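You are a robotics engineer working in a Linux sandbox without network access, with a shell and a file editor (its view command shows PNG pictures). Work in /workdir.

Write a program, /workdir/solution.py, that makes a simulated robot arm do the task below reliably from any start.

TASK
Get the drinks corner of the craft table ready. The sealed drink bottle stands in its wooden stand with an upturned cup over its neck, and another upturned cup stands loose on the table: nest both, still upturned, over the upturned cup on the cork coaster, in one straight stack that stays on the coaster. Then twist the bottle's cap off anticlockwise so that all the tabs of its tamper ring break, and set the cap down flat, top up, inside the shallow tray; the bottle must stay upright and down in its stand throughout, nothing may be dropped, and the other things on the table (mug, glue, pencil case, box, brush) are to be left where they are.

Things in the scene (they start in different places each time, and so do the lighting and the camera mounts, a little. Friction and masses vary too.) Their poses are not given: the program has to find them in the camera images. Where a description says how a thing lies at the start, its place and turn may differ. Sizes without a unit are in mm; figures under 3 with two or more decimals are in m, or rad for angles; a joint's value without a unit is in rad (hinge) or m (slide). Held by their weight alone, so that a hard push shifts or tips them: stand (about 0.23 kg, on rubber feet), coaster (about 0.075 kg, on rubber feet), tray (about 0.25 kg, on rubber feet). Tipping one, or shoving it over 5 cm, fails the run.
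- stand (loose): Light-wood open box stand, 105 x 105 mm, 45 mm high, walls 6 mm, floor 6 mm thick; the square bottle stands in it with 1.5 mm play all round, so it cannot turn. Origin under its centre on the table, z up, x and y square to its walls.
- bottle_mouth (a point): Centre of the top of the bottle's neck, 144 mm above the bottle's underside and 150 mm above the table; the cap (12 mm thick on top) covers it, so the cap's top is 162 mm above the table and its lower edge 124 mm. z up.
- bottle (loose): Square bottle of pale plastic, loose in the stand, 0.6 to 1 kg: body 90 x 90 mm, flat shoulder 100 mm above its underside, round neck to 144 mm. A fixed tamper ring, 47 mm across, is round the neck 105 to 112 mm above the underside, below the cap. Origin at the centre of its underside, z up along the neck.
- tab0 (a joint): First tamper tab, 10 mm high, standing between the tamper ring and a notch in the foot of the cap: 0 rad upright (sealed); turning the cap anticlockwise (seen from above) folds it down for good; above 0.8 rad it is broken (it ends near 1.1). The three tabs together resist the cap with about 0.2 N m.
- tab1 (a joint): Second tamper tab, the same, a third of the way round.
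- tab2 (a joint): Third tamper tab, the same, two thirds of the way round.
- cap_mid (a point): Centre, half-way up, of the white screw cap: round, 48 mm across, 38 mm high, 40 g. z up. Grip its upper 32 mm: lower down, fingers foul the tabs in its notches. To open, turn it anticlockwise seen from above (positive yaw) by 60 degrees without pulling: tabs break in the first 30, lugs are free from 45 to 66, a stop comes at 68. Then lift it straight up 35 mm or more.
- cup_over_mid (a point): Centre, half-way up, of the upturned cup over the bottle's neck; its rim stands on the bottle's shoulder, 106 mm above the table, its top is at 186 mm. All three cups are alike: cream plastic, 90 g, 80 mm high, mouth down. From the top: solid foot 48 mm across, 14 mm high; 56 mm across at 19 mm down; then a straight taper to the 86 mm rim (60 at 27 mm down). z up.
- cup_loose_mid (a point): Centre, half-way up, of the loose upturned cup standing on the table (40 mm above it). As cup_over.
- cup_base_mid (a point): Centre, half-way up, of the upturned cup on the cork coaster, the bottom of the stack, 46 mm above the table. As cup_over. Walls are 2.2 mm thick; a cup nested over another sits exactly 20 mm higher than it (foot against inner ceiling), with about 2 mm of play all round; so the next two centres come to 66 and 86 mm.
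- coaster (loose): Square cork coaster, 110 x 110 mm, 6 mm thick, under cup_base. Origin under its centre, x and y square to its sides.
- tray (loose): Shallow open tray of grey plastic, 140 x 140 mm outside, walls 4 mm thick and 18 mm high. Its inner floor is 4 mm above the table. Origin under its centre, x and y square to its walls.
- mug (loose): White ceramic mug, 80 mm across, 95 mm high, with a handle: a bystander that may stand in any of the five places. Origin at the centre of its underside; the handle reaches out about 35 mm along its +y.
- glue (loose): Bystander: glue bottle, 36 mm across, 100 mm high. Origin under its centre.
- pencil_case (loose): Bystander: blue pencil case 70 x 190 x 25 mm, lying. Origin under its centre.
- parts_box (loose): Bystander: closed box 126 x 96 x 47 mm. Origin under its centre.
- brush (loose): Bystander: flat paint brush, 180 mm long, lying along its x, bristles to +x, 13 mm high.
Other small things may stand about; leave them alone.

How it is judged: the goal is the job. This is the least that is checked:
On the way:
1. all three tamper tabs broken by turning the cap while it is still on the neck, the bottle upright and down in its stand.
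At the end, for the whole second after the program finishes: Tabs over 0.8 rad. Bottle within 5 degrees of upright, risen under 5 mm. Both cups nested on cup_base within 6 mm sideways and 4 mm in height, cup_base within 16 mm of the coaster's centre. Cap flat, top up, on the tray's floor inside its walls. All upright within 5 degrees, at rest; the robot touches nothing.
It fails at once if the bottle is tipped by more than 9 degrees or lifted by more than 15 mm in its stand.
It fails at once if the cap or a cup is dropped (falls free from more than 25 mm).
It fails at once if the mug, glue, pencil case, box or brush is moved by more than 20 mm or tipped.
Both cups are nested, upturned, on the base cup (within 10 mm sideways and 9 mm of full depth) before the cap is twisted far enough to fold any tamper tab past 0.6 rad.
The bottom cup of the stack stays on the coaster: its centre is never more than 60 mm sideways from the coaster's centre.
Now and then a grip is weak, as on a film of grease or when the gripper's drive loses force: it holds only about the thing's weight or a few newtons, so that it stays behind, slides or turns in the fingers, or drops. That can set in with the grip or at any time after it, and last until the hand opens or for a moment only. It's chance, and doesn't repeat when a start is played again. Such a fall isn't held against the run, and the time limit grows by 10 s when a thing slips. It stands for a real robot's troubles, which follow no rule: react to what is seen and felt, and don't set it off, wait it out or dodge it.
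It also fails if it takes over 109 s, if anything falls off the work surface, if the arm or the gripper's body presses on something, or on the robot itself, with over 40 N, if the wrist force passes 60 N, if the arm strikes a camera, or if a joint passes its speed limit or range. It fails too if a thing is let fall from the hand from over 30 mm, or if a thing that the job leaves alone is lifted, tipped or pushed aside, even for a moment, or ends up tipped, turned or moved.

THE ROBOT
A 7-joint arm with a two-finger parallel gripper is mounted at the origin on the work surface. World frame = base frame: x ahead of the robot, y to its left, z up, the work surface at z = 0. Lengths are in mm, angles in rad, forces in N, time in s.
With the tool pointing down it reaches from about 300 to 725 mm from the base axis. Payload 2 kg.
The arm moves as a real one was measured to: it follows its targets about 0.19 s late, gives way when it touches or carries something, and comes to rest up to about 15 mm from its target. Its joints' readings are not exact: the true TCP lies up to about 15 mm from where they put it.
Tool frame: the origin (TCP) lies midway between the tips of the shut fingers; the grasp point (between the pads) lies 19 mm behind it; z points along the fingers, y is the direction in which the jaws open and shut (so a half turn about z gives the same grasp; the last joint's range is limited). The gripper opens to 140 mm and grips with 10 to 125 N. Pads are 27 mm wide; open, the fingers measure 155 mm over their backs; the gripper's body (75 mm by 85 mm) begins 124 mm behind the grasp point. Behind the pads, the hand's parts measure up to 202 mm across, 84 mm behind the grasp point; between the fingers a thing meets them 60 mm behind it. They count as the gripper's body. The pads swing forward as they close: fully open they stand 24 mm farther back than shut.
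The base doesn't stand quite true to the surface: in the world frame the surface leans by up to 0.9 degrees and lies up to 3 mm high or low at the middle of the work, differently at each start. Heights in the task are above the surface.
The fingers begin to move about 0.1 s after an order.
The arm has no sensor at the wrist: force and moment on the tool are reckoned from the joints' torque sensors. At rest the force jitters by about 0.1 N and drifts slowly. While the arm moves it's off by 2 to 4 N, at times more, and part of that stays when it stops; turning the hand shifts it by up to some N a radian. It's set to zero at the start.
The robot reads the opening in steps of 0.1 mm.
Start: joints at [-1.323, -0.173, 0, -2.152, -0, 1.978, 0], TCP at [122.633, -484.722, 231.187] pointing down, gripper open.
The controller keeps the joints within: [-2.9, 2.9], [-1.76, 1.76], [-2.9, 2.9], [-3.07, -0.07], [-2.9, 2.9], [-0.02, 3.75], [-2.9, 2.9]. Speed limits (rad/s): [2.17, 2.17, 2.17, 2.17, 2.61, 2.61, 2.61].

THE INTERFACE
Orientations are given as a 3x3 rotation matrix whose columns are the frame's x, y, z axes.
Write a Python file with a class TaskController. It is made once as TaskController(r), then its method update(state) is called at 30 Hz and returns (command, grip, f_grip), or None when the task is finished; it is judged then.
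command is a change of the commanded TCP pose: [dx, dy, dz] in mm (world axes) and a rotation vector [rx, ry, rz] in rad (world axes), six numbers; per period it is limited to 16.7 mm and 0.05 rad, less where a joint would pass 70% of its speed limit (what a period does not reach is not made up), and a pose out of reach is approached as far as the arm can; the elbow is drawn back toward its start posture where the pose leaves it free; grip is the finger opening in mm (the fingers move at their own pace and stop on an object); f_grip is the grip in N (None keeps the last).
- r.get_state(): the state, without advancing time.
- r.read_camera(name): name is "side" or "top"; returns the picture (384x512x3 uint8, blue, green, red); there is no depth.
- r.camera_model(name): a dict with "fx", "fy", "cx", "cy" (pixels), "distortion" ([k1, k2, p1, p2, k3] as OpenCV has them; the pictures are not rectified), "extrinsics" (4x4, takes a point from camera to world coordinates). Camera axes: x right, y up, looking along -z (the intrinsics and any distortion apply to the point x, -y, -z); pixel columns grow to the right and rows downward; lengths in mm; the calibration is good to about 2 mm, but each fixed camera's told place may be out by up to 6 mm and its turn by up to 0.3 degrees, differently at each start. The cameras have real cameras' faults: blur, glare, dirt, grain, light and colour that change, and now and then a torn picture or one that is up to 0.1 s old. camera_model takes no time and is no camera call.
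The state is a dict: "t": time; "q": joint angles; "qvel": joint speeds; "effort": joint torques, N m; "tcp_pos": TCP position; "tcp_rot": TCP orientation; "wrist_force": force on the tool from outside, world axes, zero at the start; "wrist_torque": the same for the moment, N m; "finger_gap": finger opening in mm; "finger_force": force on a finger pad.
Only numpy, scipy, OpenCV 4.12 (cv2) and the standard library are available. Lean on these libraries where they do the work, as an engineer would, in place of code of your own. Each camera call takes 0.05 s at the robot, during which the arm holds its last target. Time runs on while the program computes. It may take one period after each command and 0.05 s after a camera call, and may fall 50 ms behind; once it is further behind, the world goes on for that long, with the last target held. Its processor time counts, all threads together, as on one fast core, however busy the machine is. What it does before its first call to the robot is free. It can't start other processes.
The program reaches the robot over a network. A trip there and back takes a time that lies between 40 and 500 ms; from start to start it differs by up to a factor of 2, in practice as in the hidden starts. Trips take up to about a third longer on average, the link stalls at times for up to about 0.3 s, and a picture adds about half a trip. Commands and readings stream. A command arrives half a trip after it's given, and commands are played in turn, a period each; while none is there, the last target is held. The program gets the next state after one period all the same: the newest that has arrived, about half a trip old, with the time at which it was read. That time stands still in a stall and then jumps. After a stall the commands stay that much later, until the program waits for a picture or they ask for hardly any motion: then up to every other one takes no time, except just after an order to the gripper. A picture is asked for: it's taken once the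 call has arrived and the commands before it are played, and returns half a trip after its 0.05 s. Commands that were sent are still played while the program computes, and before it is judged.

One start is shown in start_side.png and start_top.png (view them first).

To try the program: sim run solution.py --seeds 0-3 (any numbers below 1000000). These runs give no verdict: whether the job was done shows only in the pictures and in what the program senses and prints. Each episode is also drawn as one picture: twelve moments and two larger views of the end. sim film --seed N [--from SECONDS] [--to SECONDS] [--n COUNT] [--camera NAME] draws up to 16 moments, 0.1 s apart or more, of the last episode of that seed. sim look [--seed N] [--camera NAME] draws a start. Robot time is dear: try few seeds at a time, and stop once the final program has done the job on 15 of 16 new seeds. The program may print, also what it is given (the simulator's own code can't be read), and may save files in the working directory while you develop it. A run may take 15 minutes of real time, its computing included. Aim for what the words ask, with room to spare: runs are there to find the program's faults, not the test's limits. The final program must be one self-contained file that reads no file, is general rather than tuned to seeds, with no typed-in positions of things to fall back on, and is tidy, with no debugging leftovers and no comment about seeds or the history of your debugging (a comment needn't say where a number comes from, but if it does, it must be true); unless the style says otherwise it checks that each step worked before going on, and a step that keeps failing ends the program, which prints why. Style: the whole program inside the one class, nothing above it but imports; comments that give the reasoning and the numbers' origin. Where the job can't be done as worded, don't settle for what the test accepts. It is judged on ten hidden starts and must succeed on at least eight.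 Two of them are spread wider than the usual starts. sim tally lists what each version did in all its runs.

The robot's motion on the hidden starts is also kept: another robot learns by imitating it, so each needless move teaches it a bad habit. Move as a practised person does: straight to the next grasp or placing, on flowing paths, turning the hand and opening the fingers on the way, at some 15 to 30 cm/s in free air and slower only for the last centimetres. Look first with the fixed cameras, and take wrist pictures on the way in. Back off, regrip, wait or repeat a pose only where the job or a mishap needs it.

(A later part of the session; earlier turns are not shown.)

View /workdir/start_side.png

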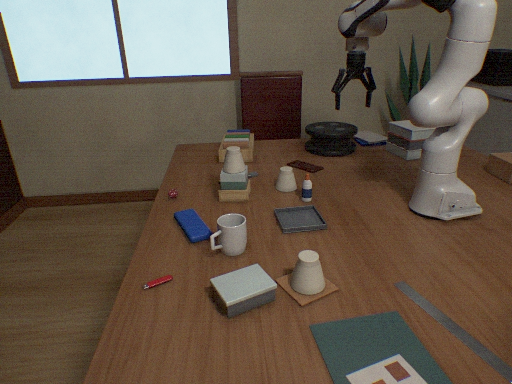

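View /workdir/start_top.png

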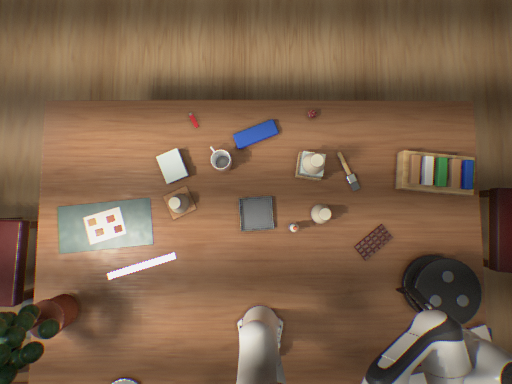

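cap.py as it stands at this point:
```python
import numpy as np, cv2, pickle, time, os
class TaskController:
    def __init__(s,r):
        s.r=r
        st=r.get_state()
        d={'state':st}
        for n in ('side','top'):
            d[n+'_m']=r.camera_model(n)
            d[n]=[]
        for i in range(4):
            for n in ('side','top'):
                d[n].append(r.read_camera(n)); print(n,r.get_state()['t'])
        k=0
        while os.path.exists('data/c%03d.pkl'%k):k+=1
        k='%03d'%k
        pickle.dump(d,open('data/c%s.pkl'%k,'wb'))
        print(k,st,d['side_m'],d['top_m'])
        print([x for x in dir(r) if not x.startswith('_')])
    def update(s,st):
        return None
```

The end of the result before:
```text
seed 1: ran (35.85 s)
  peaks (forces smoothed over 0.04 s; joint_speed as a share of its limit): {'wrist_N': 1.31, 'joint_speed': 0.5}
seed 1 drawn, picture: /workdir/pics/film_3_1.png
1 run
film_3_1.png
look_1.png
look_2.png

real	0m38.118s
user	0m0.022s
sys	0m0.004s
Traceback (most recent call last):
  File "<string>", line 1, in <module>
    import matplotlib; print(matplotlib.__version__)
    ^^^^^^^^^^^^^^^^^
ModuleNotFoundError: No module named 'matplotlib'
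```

```bash
cd /workdir; cat > util.py <<'E'
import numpy as np, cv2, pickle
from scipy.spatial.transform import Rotation as Ro
np.set_printoptions(precision=2,suppress=True,linewidth=200)
def proj(m,P):
    E=m['extrinsics']; c=(np.asarray(P,float).reshape(-1,3)-E[:3,3])@E[:3,:3]*[1,-1,-1]
    K=np.array([[m['fx'],0,m['cx']],[0,m['fy'],m['cy']],[0,0,1]])
    return cv2.projectPoints(c,np.zeros(3),np.zeros(3),K,np.array(m['distortion']))[0][:,0]
def grid(ims,n):
    h=max(i.shape[0] for i in ims); w=max(i.shape[1] for i in ims)
    ims=[np.pad(i,((0,h-i.shape[0]),(0,w-i.shape[1]),(0,0))) for i in ims]
    while len(ims)%n: ims.append(np.zeros_like(ims[0]))
    return np.vstack([np.hstack(ims[i:i+n]) for i in range(0,len(ims),n)])
def crop(im,c,w,k):
    M=np.array([[k,0,-k*(c[0]-w/2)],[0,k,-k*(c[1]-w/2)]],float)
    return cv2.warpAffine(im,M,(int(w*k),int(w*k)),flags=cv2.INTER_CUBIC),(lambda p:(np.asarray(p)@M[:,:2].T+M[:,2]))
def plot(fn,t,panels,W=1800,H=190):
    out=[]; cols=[(0,0,220),(0,150,0),(220,0,0),(0,0,0),(200,0,200),(0,160,200),(160,160,0)]
    for name,Y in panels:
        Y=np.asarray(Y,float).reshape(len(t),-1); im=np.full((H,W,3),255,np.uint8)
        lo,hi=np.nanmin(Y),np.nanmax(Y)+1e-6
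        X=60+(t-t[0])/(t[-1]-t[0])*(W-70); f=lambda y:H-15-(y-lo)/(hi-lo)*(H-25)
        for s in range(int(t[0])+1,int(t[-1])+1):
            x=int(np.interp(s,t,X)); cv2.line(im,(x,0),(x,H),(230,230,230)); cv2.putText(im,str(s),(x-5,H-2),0,.35,(0,0,0))
        st=10**np.floor(np.log10((hi-lo)/2)); st*=1 if (hi-lo)/st<8 else 2
        for v in np.arange(np.ceil(lo/st)*st,hi,st):
            cv2.line(im,(60,int(f(v))),(W,int(f(v))),(215,215,215)); cv2.putText(im,'%.3g'%round(v,6),(5,int(f(v))+4),0,.38,(0,0,0))
        for j in range(Y.shape[1]): cv2.polylines(im,[(np.c_[X,f(Y[:,j])]*16).astype(np.int32)],False,cols[j],1,cv2.LINE_AA,4)
        cv2.putText(im,name,(70,14),0,.5,(0,0,0)); cv2.line(im,(0,0),(W,0),(0,0,0)); out.append(im)
    cv2.imwrite(fn,np.vstack(out))
E
cat > a1.py <<'E'
from util import *
d=pickle.load(open('data/e000.pkl','rb'))
L=d['log']; t=np.array([l[0]['t'] for l in L]); G=lambda k:np.array([l[0][k] for l in L])
P=np.array([l[1] for l in L]); er=np.array([Ro.from_matrix(l[0]['tcp_rot']@l[2].T).as_rotvec() for l in L])
plot('p.png',t,[('pos',G('tcp_pos')),('err',np.clip(G('tcp_pos')-P,-15,15)),('roterr deg',np.clip(np.degrees(er),-3,3)),('F',G('wrist_force')),('T',G('wrist_torque')),('gap',np.c_[G('finger_gap'),[l[3] for l in L]]),('q',G('q'))])
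ims=[]
for n,im,st in d['pics']:
    m=d[n+'_m']; R=st['tcp_rot']; p=st['tcp_pos']; print(n,st['t'],p,st['finger_gap'])
    c=proj(m,p-R[:,2]*(90 if n=='side' else 130))[0]; w=130 if p[1]<400 else 190
    o,f=crop(im,c,w,470/w)
    g=st['finger_gap']/2
    for q in f(proj(m,[p,p+R[:,1]*g-R[:,2]*24*(g/70)**2,p-R[:,1]*g-R[:,2]*24*(g/70)**2])): cv2.circle(o,tuple(q.astype(int)),2,(0,0,255),-1)
    ims.append(o)
cv2.imwrite('m.png',grid(ims[2:14],4)); cv2.imwrite('m2.png',grid(ims[14::2],3))
E
python3 a1.py
```

View /workdir/p.png

View /workdir/m.png

View /workdir/m2.png

```text
side 0.2083 [ 122.58 -484.5   230.07] 139.94799999999998
top 0.5583 [ 122.58 -484.5   230.06] 139.94799999999998
side 3.8833 [ 419.81 -269.84  246.28] 139.94799999999998
top 4.175 [ 419.94 -269.61  246.2 ] 139.94799999999998
side 6.6083 [ 559.66 -147.89  246.36] 139.94799999999998
top 6.9333 [ 559.66 -147.9   246.34] 139.94799999999998
side 9.375 [469.72  17.55 249.  ] 139.94799999999998
top 9.7083 [469.62  17.86 249.01] 139.94799999999998
side 13.025 [469.26  20.2  249.15] 139.94799999999998
top 13.325 [469.18  20.51 249.13] 139.94799999999998
side 16.0083 [597.98 179.49 246.12] 139.94799999999998
top 16.3333 [598.06 179.41 246.14] 139.94799999999998
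side 19.6583 [432.09 256.14 247.97] 139.94799999999998
top 19.9667 [432.   256.25 247.98] 139.94799999999998
side 23.2917 [480.01 478.44 327.09] 139.94799999999998
side 23.5667 [480.18 478.33 327.1 ] 139.94799999999998
side 25.8833 [483.78 475.15 326.59] 139.94799999999998
side 26.1917 [483.77 475.15 326.6 ] 139.94799999999998
side 28.6167 [483.21 475.05 326.84] 139.94799999999998
side 28.925 [483.11 475.16 326.84] 139.94799999999998
side 32.225 [478.92 479.46 327.26] 99.946
side 32.5583 [478.97 479.41 327.22] 99.946
side 34.175 [481.11 477.32 326.9 ] 48.025999999999996
side 34.4583 [481.18 477.27 326.9 ] 48.025999999999996
```

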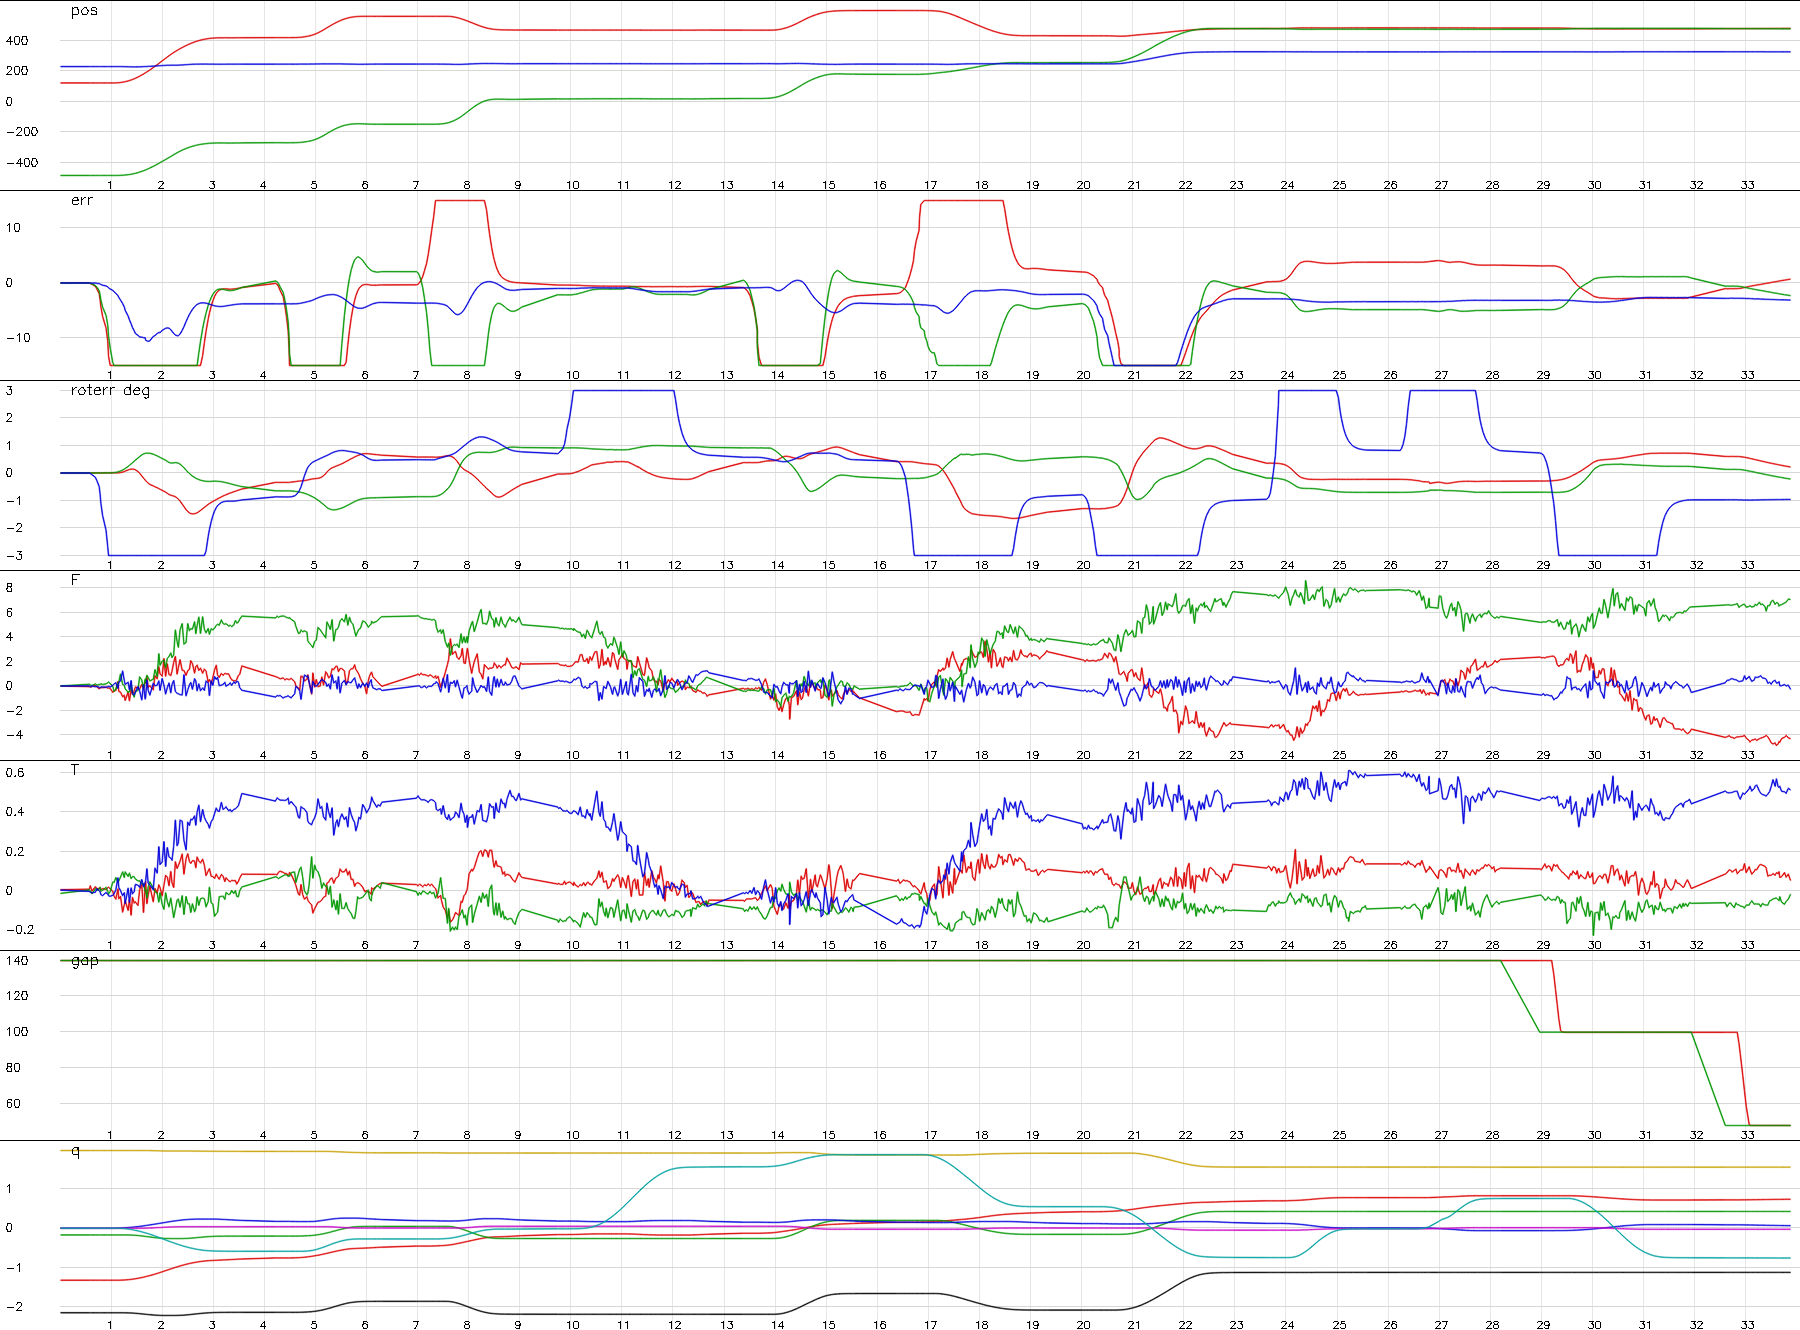

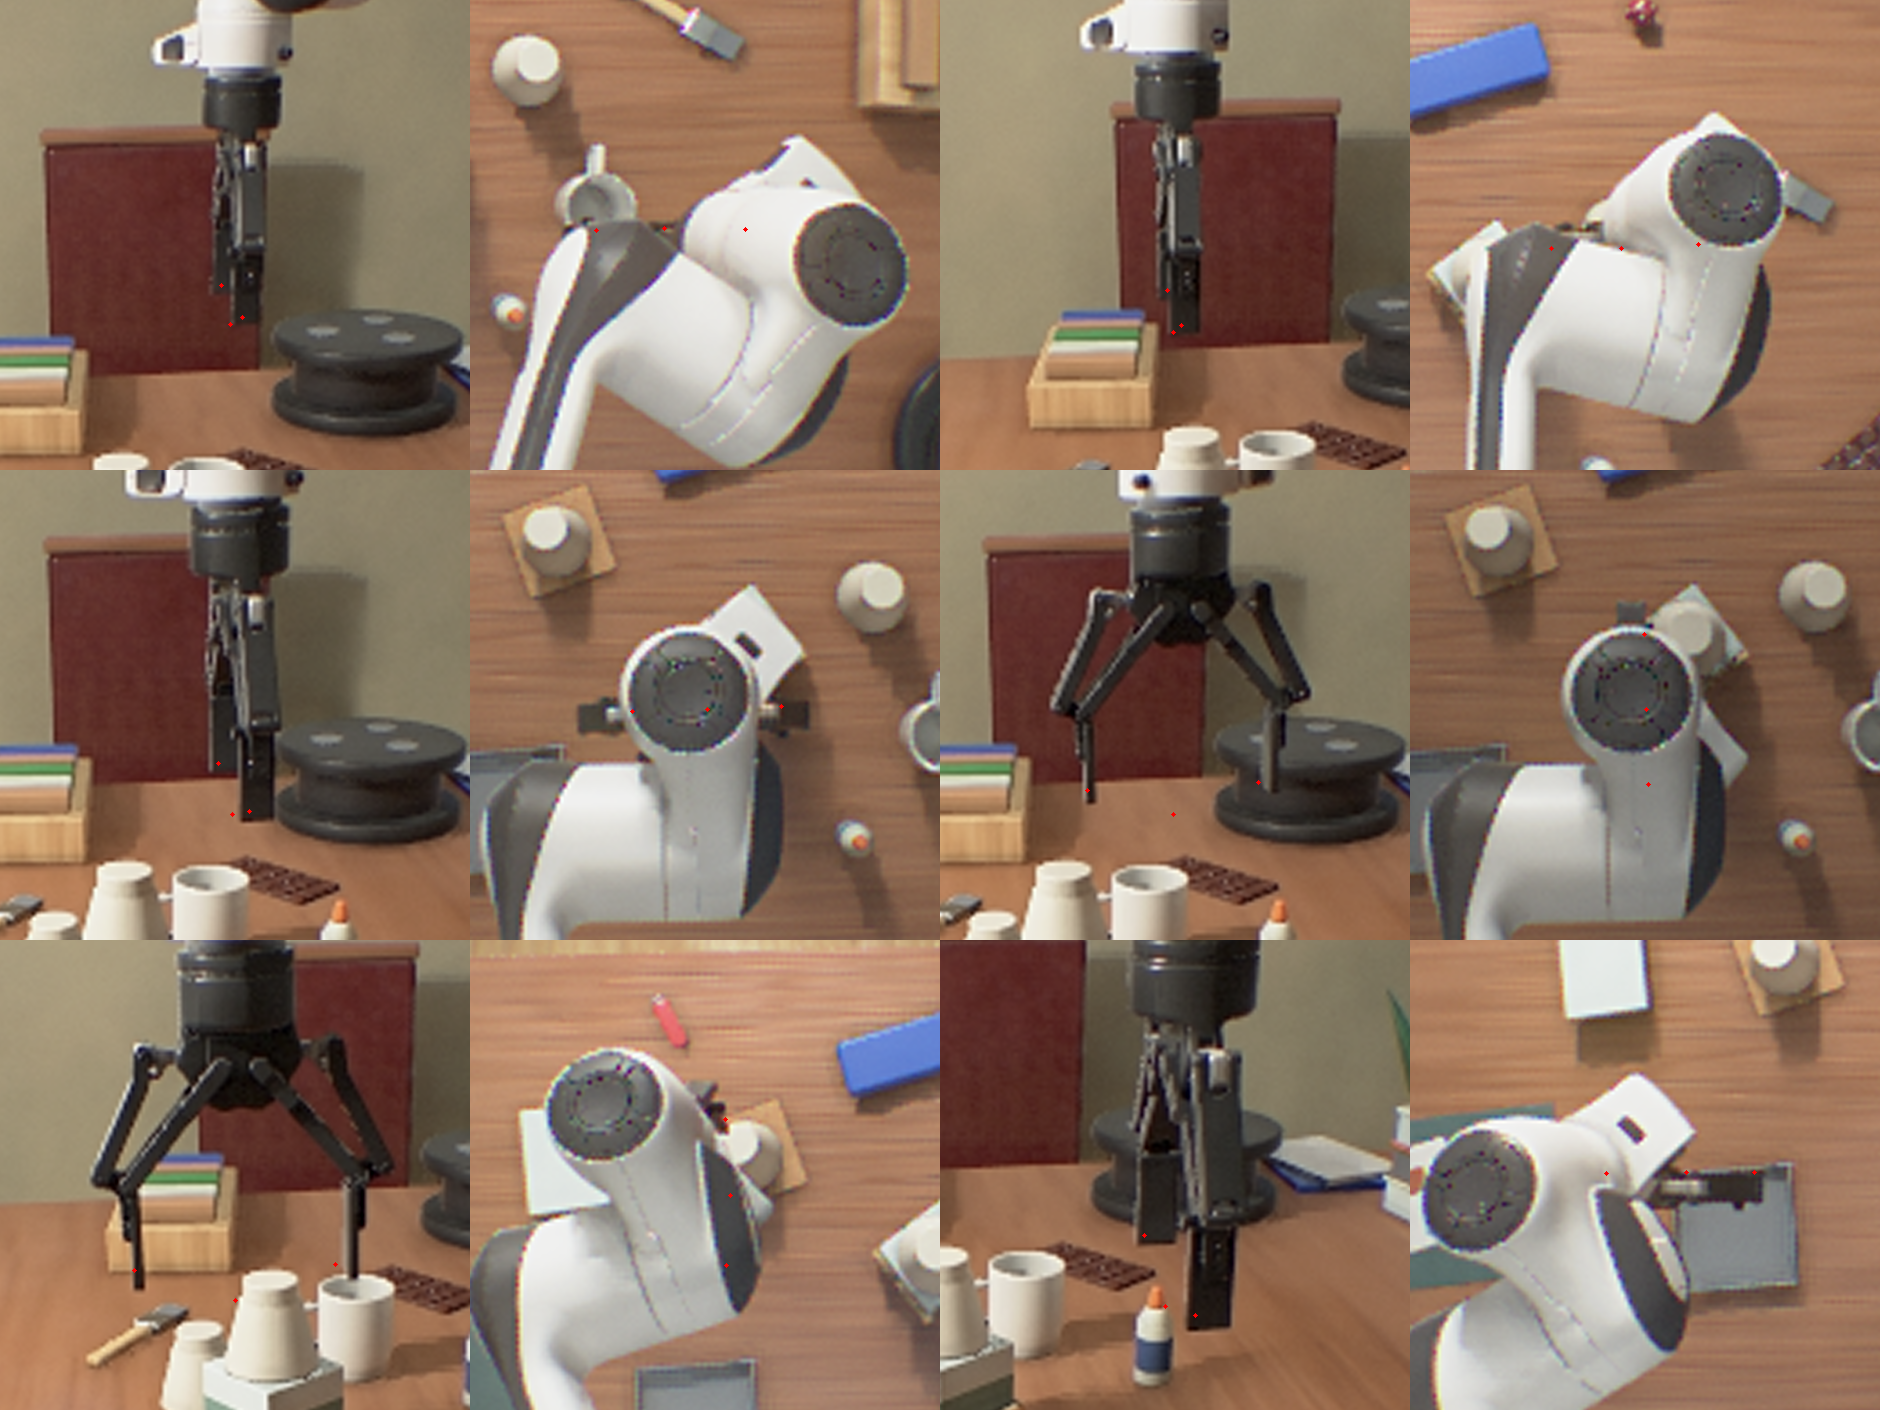

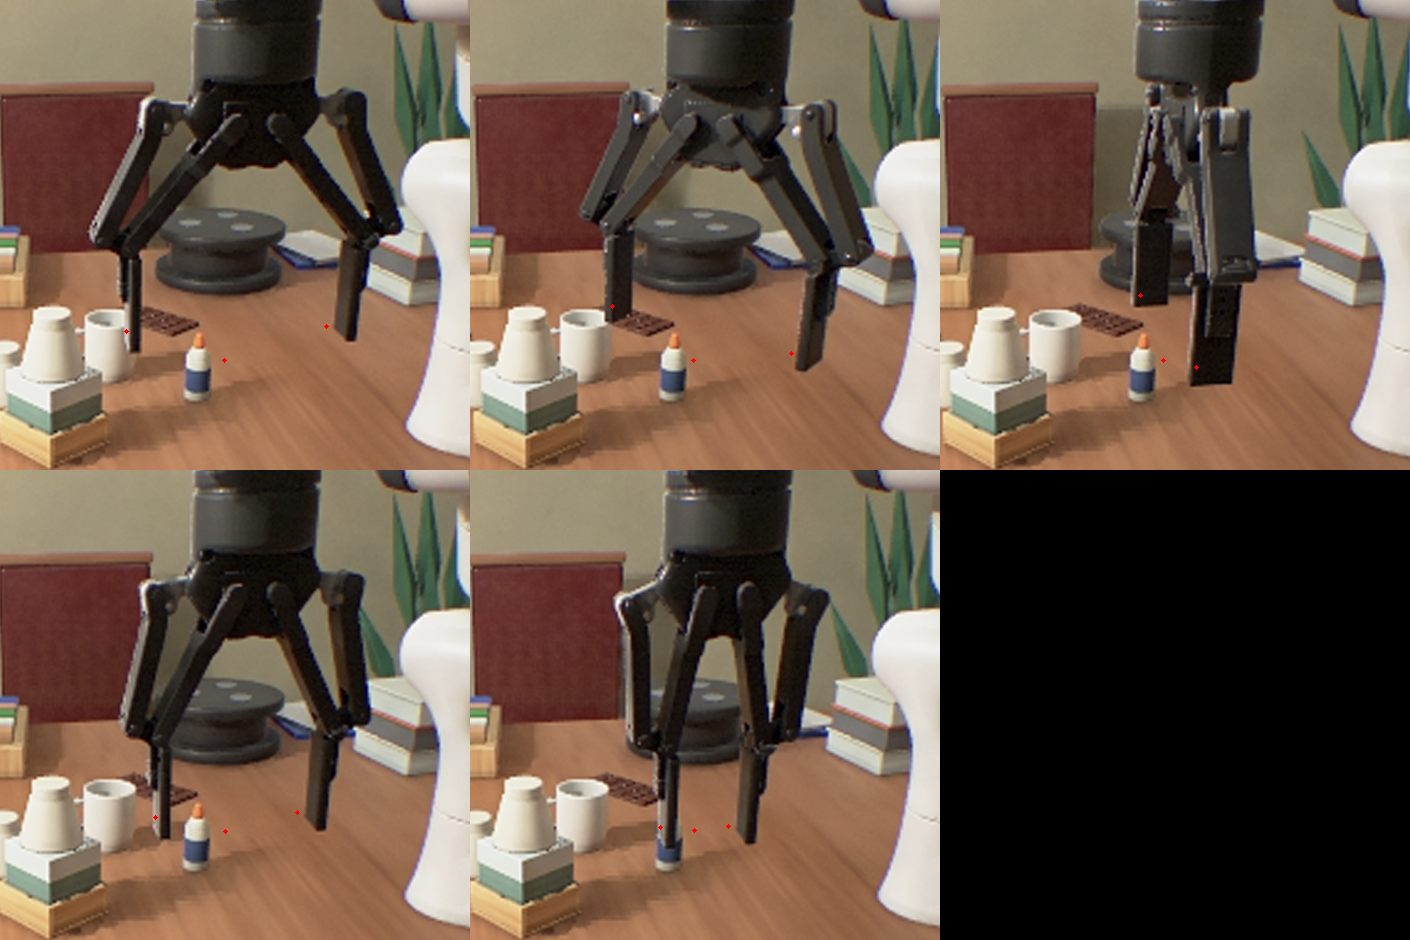

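```bash
cd /workdir; cat > cap.py <<'E'
import pickle, os
class TaskController:
    def __init__(s,r):
        d={'state':r.get_state()}
        for n in ('side','top'):
            d[n+'_m']=r.camera_model(n)
            d[n]=[r.read_camera(n) for i in range(3 if n=='top' else 2)]
        k=0
        while os.path.exists('data/c%03d.pkl'%k):k+=1
        pickle.dump(d,open('data/c%03d.pkl'%k,'wb')); print(k,r.get_state()['t'])
    def update(s,st):
        return None
E
sim run cap.py --seeds 2-13 | grep -v peaks | paste - - -; time (for s in $(seq 12 71); do p=$(sim look --seed $s --camera top | awk '{print $2}'); mv $p looks/${s}_top.png; done); sim tally
```

```bash
cd /workdir; cat > a2.py <<'E'
from util import *
import glob
ims=[]
for f in sorted(glob.glob('data/c*.pkl')):
    d=pickle.load(open(f,'rb'))
    print(f,d['top_m']['extrinsics'][:3,3],d['side_m']['extrinsics'][:3,3],[np.round([np.abs(a.astype(float)-d[n][0]).mean() for a in d[n][1:]],1) for n in('top','side')],np.round([a.mean() for a in d['top']],1))
    if len(ims)<12:
        im=d['top'][0][80:300,110:400].astype(np.float32); l=np.log(cv2.GaussianBlur(im,(0,0),.8)+8)
        v=lambda a,k:cv2.cvtColor(np.clip(128+k*(a-np.median(a)),0,255).astype(np.uint8),8)
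        if f[-6:-4] in('02','05','09','11'): ims+=[im.astype(np.uint8),v(l[...,0]-l[...,2],200),v(l[...,1]-.5*l[...,2]-.5*l[...,0],900)]
cv2.imwrite('m.png',cv2.resize(grid(ims,3),None,fx=2,fy=2))
E
python3 a2.py
```

View /workdir/m.png

```text
seed 2: ran (3.06 s)	  printed:	    5 1.6667
seed 3: ran (2.54 s)	  printed:	    3 1.1667
seed 4: ran (2.57 s)	  printed:	    2 1.2
seed 5: ran (2.55 s)	  printed:	    4 1.1833
seed 6: ran (2.59 s)	  printed:	    6 1.2417
seed 7: ran (2.53 s)	  printed:	    7 1.175
seed 8: ran (2.96 s)	  printed:	    8 1.575
seed 9: ran (2.97 s)	  printed:	    9 1.575
seed 10: ran (3.0 s)	  printed:	    10 1.6167
seed 11: ran (3.15 s)	  printed:	    11 1.7417
seed 12: ran (2.76 s)	  printed:	    13 1.3833
seed 13: ran (2.45 s)	  printed:	    12 1.1
12 run		
version 1, cap.py: 2 runs, on seeds 0-1; peak wrist force 0 N, highest fall 0 mm, largest shift of a thing to be left alone 0 mm
version 2, exp1.py: 1 runs, on seeds 1; peak wrist force 1 N, highest fall 0 mm, largest shift of a thing to be left alone 0 mm
version 3, cap.py: 12 runs, on seeds 2-13; peak wrist force 0 N, highest fall 0 mm, largest shift of a thing to be left alone 0 mm
The program as it stands hasn't run.

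real	2m11.328s
user	0m1.524s
sys	0m0.367s
```

```text
data/c000.pkl [ 457.59  -18.16 1247.37] [ 649.25 1038.21  570.96] [array([ 4.8, 19.5, 19.5]), array([1.1, 1. , 1. ])] [121.9 126.7 102.4 102.4]
data/c001.pkl [ 454.61    3.55 1267.99] [ 655.44 1058.08  573.2 ] [array([6.1, 3.4, 1.2]), array([4.2, 4.5, 4.3])] [125.7 119.6 129.  125.7]
data/c002.pkl [ 452.61   -6.46 1271.72] [ 668.81 1030.9   588.92] [array([2.2, 1.6]), array([5.3])] [96.6 96.7 96.6]
data/c003.pkl [ 445.31   -2.5  1267.86] [ 620.29 1064.37  563.26] [array([ 2.1, 10.5]), array([1.8])] [105.6 105.6 116. ]
data/c004.pkl [ 450.99   -2.43 1255.48] [ 630.8  1047.51  591.77] [array([5.4, 1. ]), array([2.9])] [133.7 139.2 133.7]
data/c005.pkl [ 446.78    5.74 1272.55] [ 643.78 1054.41  607.9 ] [array([31.5, 10.8]), array([1.])] [105.7  74.5  97.3]
data/c006.pkl [ 490.99  -15.49 1261.95] [ 655.45 1043.48  577.47] [array([21.3, 37. ]), array([3.3])] [ 85.5 105.8 122. ]
data/c007.pkl [ 429.18  -21.56 1249.47] [ 627.27 1032.15  593.72] [array([4.9, 1.3]), array([2.])] [102.1  97.2 102.1]
data/c008.pkl [ 476.78   12.54 1263.14] [ 665.73 1046.04  597.08] [array([17.1, 16.9]), array([1.2])] [108.2  91.1  91.3]
data/c009.pkl [ 462.94    8.94 1270.97] [ 668.05 1062.57  574.97] [array([10.4, 29. ]), array([1.9])] [156.5 156.6 128.5]
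data/c010.pkl [ 489.65  -12.28 1277.42] [ 670.1  1059.84  603.86] [array([ 2. , 12.1]), array([1.3])] [109.3 109.3  97.2]
data/c011.pkl [ 439.29    0.96 1272.92] [ 652.37 1043.8   594.79] [array([22.5, 22.8]), array([2.7])] [172.7 163.4 171.9]
data/c012.pkl [ 485.91   -5.58 1273.13] [ 642.13 1045.92  594.67] [array([6.6, 6.6]), array([1.])] [97.4 97.3 97.3]
data/c013.pkl [ 445.83   20.31 1258.07] [ 626.38 1064.64  587.06] [array([20.9,  2.3]), array([6.8])] [113.6  92.7 113.6]
```

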